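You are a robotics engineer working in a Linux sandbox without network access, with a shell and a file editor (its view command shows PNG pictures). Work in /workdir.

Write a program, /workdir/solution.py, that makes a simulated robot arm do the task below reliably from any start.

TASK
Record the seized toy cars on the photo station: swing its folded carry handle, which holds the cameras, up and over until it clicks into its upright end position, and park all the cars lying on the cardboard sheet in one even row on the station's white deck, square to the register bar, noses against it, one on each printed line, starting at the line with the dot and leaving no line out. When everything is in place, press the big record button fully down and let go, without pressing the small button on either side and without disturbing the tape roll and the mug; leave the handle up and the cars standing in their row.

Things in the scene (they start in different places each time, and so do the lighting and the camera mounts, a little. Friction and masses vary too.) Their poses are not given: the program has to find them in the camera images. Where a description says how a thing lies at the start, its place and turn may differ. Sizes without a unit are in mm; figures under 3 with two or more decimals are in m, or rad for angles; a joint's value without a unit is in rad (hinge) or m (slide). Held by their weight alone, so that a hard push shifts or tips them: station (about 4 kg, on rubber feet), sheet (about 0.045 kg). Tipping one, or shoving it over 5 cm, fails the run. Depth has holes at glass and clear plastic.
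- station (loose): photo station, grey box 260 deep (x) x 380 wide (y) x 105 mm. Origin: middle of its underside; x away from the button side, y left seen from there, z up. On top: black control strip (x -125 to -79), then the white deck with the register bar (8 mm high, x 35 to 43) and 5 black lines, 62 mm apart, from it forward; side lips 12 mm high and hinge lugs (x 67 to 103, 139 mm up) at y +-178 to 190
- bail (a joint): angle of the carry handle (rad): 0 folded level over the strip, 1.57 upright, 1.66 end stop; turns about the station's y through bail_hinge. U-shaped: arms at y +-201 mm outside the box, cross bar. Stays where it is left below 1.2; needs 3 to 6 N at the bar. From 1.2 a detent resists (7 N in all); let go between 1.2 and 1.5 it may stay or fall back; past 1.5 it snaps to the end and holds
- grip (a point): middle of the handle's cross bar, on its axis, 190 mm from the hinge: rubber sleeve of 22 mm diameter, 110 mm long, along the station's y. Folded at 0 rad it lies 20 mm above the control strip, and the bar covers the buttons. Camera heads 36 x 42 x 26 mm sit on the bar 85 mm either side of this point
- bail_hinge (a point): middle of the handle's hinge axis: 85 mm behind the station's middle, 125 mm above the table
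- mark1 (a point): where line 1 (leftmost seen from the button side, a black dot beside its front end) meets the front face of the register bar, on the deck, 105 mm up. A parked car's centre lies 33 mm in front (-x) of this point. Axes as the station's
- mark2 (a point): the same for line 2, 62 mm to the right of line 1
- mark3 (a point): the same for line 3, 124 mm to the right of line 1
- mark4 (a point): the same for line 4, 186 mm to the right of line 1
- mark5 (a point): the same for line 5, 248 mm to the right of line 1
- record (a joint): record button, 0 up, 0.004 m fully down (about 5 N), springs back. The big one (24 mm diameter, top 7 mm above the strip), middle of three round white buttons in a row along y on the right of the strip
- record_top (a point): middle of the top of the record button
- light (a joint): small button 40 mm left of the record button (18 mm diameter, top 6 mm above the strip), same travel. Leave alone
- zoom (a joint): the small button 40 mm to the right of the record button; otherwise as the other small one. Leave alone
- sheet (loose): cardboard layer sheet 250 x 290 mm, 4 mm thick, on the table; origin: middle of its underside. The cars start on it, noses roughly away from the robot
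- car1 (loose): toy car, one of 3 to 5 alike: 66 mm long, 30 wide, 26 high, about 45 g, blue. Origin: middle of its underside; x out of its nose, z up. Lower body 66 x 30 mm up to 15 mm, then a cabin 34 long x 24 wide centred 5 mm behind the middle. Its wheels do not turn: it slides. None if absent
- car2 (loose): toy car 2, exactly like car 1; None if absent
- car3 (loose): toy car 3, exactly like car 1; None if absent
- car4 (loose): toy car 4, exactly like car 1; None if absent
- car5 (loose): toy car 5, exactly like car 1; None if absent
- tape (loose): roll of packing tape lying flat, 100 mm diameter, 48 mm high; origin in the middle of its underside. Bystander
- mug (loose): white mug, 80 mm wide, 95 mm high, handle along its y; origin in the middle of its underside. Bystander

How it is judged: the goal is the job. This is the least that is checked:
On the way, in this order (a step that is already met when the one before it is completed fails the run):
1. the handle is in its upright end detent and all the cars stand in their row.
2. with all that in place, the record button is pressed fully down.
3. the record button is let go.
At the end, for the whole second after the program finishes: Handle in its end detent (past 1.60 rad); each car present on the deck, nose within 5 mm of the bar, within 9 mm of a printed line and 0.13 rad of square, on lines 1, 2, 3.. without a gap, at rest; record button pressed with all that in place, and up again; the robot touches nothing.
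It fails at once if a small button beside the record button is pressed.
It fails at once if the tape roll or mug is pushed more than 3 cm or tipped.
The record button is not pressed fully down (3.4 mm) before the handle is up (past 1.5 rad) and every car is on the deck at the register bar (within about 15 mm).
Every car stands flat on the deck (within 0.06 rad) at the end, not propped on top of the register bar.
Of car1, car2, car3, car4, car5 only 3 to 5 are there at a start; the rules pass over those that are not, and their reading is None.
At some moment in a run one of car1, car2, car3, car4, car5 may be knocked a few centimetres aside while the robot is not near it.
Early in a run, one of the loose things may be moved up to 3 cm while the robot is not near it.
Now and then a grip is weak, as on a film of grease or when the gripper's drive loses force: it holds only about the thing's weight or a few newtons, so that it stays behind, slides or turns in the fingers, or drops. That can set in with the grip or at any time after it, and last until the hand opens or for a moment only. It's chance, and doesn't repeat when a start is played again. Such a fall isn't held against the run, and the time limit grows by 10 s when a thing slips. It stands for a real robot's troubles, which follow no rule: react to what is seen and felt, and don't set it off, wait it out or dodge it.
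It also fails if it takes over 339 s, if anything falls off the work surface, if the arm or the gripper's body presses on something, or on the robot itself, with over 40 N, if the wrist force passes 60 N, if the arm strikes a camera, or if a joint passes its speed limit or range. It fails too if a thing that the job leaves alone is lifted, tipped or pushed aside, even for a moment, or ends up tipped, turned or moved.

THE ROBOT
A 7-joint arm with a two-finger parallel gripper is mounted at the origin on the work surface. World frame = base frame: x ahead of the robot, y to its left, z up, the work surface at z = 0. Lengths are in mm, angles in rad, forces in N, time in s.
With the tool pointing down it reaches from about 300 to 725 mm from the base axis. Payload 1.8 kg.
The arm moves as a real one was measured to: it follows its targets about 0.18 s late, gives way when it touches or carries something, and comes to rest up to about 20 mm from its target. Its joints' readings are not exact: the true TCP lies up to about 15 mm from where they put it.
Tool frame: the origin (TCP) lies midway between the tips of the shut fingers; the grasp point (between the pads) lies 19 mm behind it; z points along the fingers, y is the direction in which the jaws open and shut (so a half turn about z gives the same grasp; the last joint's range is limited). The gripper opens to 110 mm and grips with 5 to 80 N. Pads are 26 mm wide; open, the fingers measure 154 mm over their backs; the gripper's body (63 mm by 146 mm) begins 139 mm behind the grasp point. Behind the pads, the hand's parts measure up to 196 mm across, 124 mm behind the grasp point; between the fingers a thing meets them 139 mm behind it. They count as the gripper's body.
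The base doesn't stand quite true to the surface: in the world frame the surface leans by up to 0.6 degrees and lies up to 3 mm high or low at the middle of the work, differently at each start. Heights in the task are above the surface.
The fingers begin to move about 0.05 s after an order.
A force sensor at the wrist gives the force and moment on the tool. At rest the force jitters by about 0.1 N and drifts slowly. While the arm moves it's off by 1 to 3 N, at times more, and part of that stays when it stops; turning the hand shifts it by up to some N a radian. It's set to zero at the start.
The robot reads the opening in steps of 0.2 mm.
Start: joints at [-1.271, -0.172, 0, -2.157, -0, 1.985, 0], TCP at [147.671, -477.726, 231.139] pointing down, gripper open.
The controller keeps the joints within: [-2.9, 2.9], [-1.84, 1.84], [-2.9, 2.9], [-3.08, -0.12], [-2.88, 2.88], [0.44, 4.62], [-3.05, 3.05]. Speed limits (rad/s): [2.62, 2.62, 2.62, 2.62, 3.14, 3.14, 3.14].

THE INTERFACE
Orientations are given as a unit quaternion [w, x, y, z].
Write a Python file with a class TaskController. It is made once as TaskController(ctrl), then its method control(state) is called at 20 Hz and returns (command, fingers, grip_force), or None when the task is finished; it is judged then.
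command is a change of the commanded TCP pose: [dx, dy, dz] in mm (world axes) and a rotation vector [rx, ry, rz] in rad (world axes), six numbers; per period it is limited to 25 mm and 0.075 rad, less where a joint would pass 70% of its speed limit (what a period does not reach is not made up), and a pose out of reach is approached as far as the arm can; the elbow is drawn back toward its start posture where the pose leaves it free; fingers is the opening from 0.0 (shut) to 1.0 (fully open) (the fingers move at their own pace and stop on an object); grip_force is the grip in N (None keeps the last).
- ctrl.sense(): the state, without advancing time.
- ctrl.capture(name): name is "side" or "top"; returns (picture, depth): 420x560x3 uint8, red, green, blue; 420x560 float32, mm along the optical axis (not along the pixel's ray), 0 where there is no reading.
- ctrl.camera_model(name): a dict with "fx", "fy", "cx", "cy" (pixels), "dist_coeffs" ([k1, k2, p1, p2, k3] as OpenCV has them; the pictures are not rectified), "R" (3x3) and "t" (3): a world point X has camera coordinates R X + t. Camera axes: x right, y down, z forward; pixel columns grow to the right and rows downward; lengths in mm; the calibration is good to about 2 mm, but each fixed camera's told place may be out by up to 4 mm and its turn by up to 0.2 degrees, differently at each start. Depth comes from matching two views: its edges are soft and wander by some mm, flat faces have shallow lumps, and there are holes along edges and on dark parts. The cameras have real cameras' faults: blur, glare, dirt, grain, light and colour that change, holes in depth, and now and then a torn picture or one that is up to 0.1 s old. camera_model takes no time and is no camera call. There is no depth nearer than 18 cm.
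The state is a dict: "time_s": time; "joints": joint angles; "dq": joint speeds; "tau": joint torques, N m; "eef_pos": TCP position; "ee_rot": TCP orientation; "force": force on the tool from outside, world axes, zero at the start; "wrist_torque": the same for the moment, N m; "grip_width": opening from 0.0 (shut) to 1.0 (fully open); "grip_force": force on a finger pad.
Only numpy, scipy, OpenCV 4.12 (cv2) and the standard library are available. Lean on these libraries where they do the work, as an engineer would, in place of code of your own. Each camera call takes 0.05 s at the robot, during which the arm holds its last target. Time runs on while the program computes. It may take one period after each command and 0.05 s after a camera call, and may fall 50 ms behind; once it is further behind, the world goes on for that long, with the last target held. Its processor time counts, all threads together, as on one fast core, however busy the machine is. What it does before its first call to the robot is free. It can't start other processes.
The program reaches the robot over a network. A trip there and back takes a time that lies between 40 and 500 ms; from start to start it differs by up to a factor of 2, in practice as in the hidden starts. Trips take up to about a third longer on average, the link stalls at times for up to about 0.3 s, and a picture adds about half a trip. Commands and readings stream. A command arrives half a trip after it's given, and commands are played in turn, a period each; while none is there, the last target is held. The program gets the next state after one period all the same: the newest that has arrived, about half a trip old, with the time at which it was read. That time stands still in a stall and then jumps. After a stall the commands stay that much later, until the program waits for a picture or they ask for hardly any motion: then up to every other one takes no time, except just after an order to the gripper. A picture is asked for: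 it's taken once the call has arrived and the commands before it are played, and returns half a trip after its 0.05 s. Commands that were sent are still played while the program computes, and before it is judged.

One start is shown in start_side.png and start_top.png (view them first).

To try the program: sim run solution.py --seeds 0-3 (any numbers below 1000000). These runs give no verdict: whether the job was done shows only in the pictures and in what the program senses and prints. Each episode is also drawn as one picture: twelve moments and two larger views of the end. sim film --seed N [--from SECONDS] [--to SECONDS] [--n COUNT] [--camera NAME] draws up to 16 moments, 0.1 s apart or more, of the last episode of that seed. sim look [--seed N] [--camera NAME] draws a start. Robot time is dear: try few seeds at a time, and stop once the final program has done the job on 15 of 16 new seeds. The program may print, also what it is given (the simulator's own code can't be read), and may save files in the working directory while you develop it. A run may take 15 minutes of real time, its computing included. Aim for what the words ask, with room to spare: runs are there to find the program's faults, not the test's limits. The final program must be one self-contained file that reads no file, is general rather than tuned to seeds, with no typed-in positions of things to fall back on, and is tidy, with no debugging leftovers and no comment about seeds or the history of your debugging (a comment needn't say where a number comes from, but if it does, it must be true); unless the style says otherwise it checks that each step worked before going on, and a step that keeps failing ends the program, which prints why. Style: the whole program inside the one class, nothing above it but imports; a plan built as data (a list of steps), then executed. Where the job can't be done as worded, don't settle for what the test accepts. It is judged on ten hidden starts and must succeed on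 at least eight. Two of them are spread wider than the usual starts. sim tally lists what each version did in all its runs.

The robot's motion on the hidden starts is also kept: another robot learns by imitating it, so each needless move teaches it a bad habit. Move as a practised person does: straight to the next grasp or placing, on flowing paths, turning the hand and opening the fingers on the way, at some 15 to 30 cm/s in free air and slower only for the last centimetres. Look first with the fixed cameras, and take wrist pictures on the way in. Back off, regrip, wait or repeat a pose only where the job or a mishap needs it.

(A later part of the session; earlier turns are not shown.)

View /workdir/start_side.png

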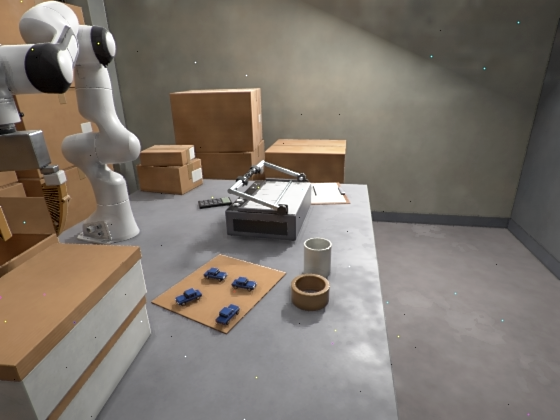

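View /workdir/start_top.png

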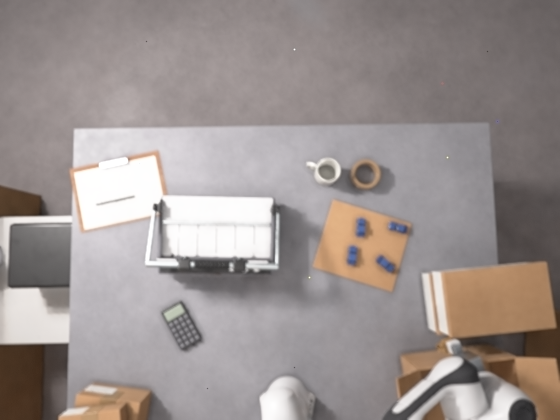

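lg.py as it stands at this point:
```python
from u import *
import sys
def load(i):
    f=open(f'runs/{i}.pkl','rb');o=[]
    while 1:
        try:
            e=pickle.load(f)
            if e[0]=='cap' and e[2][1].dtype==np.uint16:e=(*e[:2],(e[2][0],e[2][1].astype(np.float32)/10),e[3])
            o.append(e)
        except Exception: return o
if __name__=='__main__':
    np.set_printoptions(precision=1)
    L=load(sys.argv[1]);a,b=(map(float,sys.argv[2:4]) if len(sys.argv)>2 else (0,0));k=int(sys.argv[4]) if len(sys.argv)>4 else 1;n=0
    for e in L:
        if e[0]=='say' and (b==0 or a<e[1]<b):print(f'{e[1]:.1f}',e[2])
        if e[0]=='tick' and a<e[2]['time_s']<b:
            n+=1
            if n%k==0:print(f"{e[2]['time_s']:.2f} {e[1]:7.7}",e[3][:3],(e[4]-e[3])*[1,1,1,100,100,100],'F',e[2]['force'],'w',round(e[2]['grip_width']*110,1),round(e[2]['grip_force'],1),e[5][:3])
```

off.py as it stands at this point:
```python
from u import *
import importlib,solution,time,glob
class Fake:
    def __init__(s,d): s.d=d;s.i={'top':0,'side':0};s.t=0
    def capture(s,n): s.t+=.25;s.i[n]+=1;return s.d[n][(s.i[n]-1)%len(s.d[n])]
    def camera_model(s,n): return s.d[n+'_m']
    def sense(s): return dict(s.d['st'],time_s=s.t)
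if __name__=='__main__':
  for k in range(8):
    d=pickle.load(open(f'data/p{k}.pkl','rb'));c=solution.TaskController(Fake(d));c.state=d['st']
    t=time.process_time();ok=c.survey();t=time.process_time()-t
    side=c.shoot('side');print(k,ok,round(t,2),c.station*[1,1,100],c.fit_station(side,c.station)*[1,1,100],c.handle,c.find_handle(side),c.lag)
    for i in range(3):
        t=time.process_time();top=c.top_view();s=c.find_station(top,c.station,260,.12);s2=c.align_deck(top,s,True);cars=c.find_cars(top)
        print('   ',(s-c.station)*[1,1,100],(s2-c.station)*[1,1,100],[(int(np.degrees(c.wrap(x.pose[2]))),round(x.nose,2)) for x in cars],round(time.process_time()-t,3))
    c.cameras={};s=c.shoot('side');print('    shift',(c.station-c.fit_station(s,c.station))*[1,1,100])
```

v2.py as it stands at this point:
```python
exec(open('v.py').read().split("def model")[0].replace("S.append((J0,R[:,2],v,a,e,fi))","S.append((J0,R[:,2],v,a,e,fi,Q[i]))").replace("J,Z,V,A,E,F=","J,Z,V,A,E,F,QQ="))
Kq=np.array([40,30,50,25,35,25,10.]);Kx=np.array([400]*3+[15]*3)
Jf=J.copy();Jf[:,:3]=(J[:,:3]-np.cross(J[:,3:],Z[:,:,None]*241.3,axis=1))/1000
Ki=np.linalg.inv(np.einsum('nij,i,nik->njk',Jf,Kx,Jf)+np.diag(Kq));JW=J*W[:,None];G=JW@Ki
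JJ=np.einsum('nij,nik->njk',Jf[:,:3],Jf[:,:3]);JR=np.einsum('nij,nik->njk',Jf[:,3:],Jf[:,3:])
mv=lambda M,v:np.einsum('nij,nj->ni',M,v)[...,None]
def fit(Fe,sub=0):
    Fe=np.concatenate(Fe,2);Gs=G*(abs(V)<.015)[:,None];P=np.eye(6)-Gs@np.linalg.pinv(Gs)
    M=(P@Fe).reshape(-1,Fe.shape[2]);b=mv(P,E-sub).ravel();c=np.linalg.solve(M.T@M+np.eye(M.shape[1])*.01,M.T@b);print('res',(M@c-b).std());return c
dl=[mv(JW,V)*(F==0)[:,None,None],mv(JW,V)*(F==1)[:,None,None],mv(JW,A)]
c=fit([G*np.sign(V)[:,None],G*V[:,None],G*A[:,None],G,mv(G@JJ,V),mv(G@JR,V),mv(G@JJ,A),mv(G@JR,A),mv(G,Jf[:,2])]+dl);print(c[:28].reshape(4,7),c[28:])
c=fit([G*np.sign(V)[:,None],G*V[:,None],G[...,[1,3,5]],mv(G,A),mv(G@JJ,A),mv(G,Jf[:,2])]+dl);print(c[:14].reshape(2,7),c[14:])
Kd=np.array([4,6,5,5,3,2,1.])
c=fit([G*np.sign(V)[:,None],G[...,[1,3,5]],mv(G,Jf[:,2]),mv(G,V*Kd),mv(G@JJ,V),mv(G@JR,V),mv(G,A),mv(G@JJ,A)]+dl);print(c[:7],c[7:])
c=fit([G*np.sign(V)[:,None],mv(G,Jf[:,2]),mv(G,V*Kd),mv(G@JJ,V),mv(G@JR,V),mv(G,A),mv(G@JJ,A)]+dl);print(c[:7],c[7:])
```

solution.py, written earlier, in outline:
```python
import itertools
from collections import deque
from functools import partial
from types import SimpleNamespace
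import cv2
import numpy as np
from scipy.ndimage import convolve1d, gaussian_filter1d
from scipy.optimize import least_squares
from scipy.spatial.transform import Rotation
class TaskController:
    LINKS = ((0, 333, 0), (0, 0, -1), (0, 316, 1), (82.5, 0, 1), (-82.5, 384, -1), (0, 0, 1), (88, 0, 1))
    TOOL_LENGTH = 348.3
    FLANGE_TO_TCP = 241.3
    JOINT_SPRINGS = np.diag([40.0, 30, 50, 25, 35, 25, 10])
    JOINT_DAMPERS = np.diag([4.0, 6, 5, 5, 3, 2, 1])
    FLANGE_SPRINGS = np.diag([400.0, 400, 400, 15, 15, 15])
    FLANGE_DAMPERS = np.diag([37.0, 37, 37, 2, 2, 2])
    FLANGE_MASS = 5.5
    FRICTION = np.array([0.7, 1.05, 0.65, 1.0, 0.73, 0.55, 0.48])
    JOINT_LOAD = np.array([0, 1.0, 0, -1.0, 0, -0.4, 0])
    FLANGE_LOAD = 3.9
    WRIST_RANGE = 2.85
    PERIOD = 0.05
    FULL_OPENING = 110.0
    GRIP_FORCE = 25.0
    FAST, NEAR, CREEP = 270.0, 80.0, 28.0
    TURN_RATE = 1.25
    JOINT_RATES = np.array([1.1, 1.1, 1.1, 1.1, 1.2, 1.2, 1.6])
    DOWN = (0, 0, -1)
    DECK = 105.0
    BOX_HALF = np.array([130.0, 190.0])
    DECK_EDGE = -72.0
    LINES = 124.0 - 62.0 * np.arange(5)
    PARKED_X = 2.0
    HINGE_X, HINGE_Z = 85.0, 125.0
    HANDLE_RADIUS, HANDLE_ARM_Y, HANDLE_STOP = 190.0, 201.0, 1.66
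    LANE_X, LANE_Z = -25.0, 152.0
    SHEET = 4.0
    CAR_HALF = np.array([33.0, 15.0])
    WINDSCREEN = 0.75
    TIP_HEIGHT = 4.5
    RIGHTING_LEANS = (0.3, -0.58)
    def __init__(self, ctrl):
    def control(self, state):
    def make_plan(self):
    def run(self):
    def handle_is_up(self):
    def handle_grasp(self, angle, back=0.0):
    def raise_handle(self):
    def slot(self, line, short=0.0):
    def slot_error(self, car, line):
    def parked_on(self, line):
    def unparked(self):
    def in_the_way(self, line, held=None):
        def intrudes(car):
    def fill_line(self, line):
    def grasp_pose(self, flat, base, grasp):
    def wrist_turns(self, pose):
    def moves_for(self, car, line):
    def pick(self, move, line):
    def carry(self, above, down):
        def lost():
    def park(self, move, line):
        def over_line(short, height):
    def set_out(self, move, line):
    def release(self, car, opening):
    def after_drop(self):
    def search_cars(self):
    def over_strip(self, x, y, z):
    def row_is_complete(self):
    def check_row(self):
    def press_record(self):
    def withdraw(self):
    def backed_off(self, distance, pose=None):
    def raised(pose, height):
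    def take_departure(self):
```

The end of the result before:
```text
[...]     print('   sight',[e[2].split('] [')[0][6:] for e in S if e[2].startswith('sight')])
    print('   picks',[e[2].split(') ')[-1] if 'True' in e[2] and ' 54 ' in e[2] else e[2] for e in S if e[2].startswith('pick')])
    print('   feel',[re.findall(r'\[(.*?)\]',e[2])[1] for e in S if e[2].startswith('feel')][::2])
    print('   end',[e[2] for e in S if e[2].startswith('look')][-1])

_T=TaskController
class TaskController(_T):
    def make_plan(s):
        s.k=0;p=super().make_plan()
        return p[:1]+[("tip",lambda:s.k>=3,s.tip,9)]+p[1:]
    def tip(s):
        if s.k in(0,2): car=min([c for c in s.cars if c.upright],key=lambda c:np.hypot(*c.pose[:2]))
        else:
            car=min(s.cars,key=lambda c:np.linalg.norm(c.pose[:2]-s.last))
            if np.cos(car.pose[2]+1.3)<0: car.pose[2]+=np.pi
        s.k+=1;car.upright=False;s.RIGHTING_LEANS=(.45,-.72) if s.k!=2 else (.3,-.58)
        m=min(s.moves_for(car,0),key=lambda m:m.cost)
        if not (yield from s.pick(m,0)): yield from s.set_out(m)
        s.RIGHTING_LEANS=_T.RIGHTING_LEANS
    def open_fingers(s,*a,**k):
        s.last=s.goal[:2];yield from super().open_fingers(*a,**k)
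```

```bash
cd /workdir && cat > ds.py <<'E'
from lg import *
from off import Fake
import solution
IDS={0:'../runs_a/26519',1:'../runs_a/66484',2:'../runs_a/35107',3:'../runs_a/41325',4:'../runs_b/66948',5:'../runs_b/35450',6:'../runs_b/43824',7:'../runs_b/26051',8:'../runs_b/15203',9:'../runs_b/75178',10:'../runs_b/32095',11:'../runs_b/69758'}
def get(i):
    L=load(IDS.get(i,i));caps=[e for e in L if e[0]=='cap']
    c=solution.TaskController(Fake(dict(top=[e[2] for e in caps if e[1]=='top'],side=[e[2] for e in caps if e[1]=='side'],top_m=L[0][1],side_m=L[0][2],st=caps[0][3])));c.state=caps[0][3];c.ok=c.survey()
    c.ctrl.i['top']=0
    return c,[(e[3]['time_s'],c.top_view()) for e in caps if e[1]=='top']
E
cat > v1.py <<'E'
from ds import *
o=[]
for i in (0,4,9,11):
    c,vs=get(i);r=[]
    for k in (0,2,len(vs)//2,len(vs)-1):
        v=vs[k][1];p=c.plan_view(v,v.picture,c.station,105,np.arange(150,-150,-1.),np.arange(215,-215,-1.))
        r.append(p[...,::-1].clip(0,255).astype(np.uint8))
    o.append(np.hstack(r))
cv2.imwrite('a.png',np.vstack(o))
E
python3 v1.py
```

View /workdir/a.png

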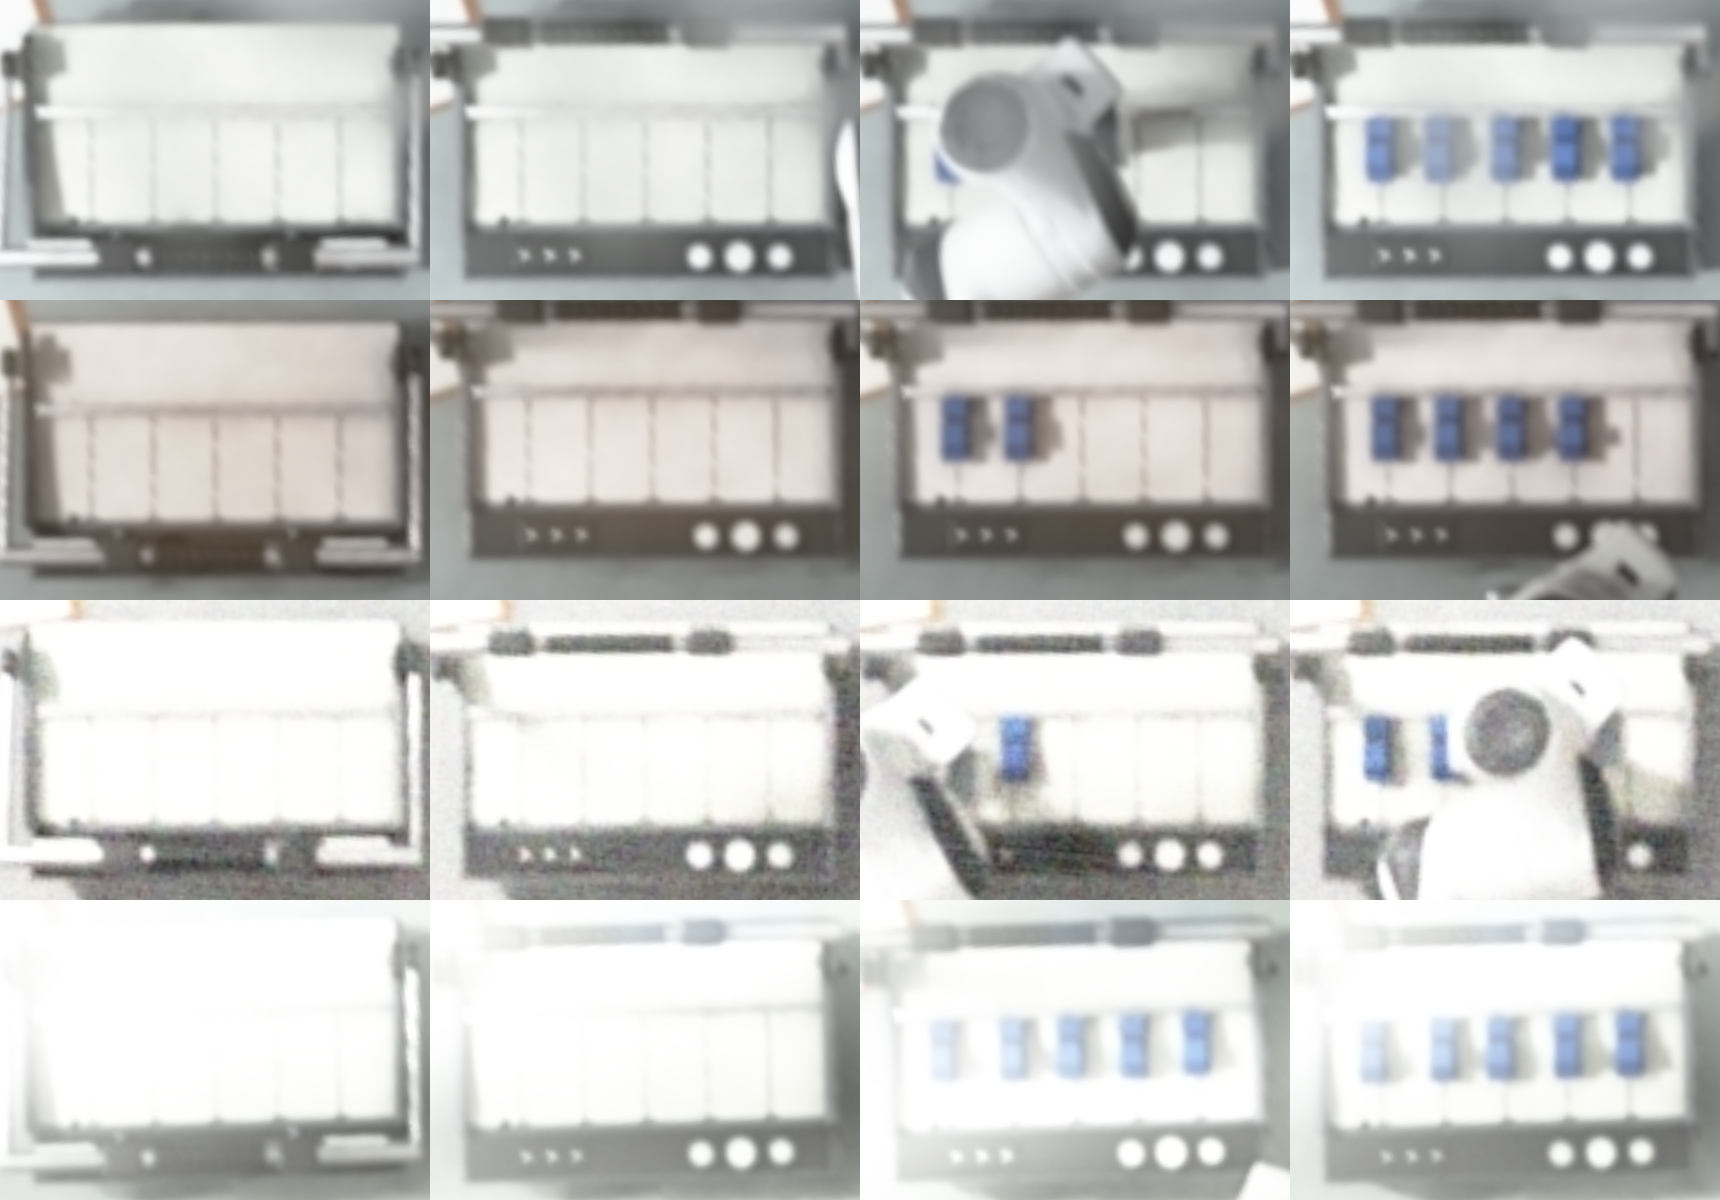

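```bash
cd /workdir && cat > v2.py <<'E'
from ds import *
o=[]
for i in (6,8,9,11):
    c,vs=get(i);v=vs[0][1]
    m=np.mean([x.pose[:2] for x in c.cars],0)
    pv=lambda im:c.plan_view(v,im.astype(np.float32),np.r_[m,0],15,np.arange(190,-190,-1.),np.arange(190,-190,-1.))
    o.append(np.hstack([pv(v.picture)[...,::-1].clip(0,255).astype(np.uint8),col(pv(v.blue),-.1,.3),col(pv(v.height),-5,35),col(pv(v.points[...,2]),-5,35)]))
cv2.imwrite('a.png',np.vstack(o))
E
python3 v2.py
```

View /workdir/a.png

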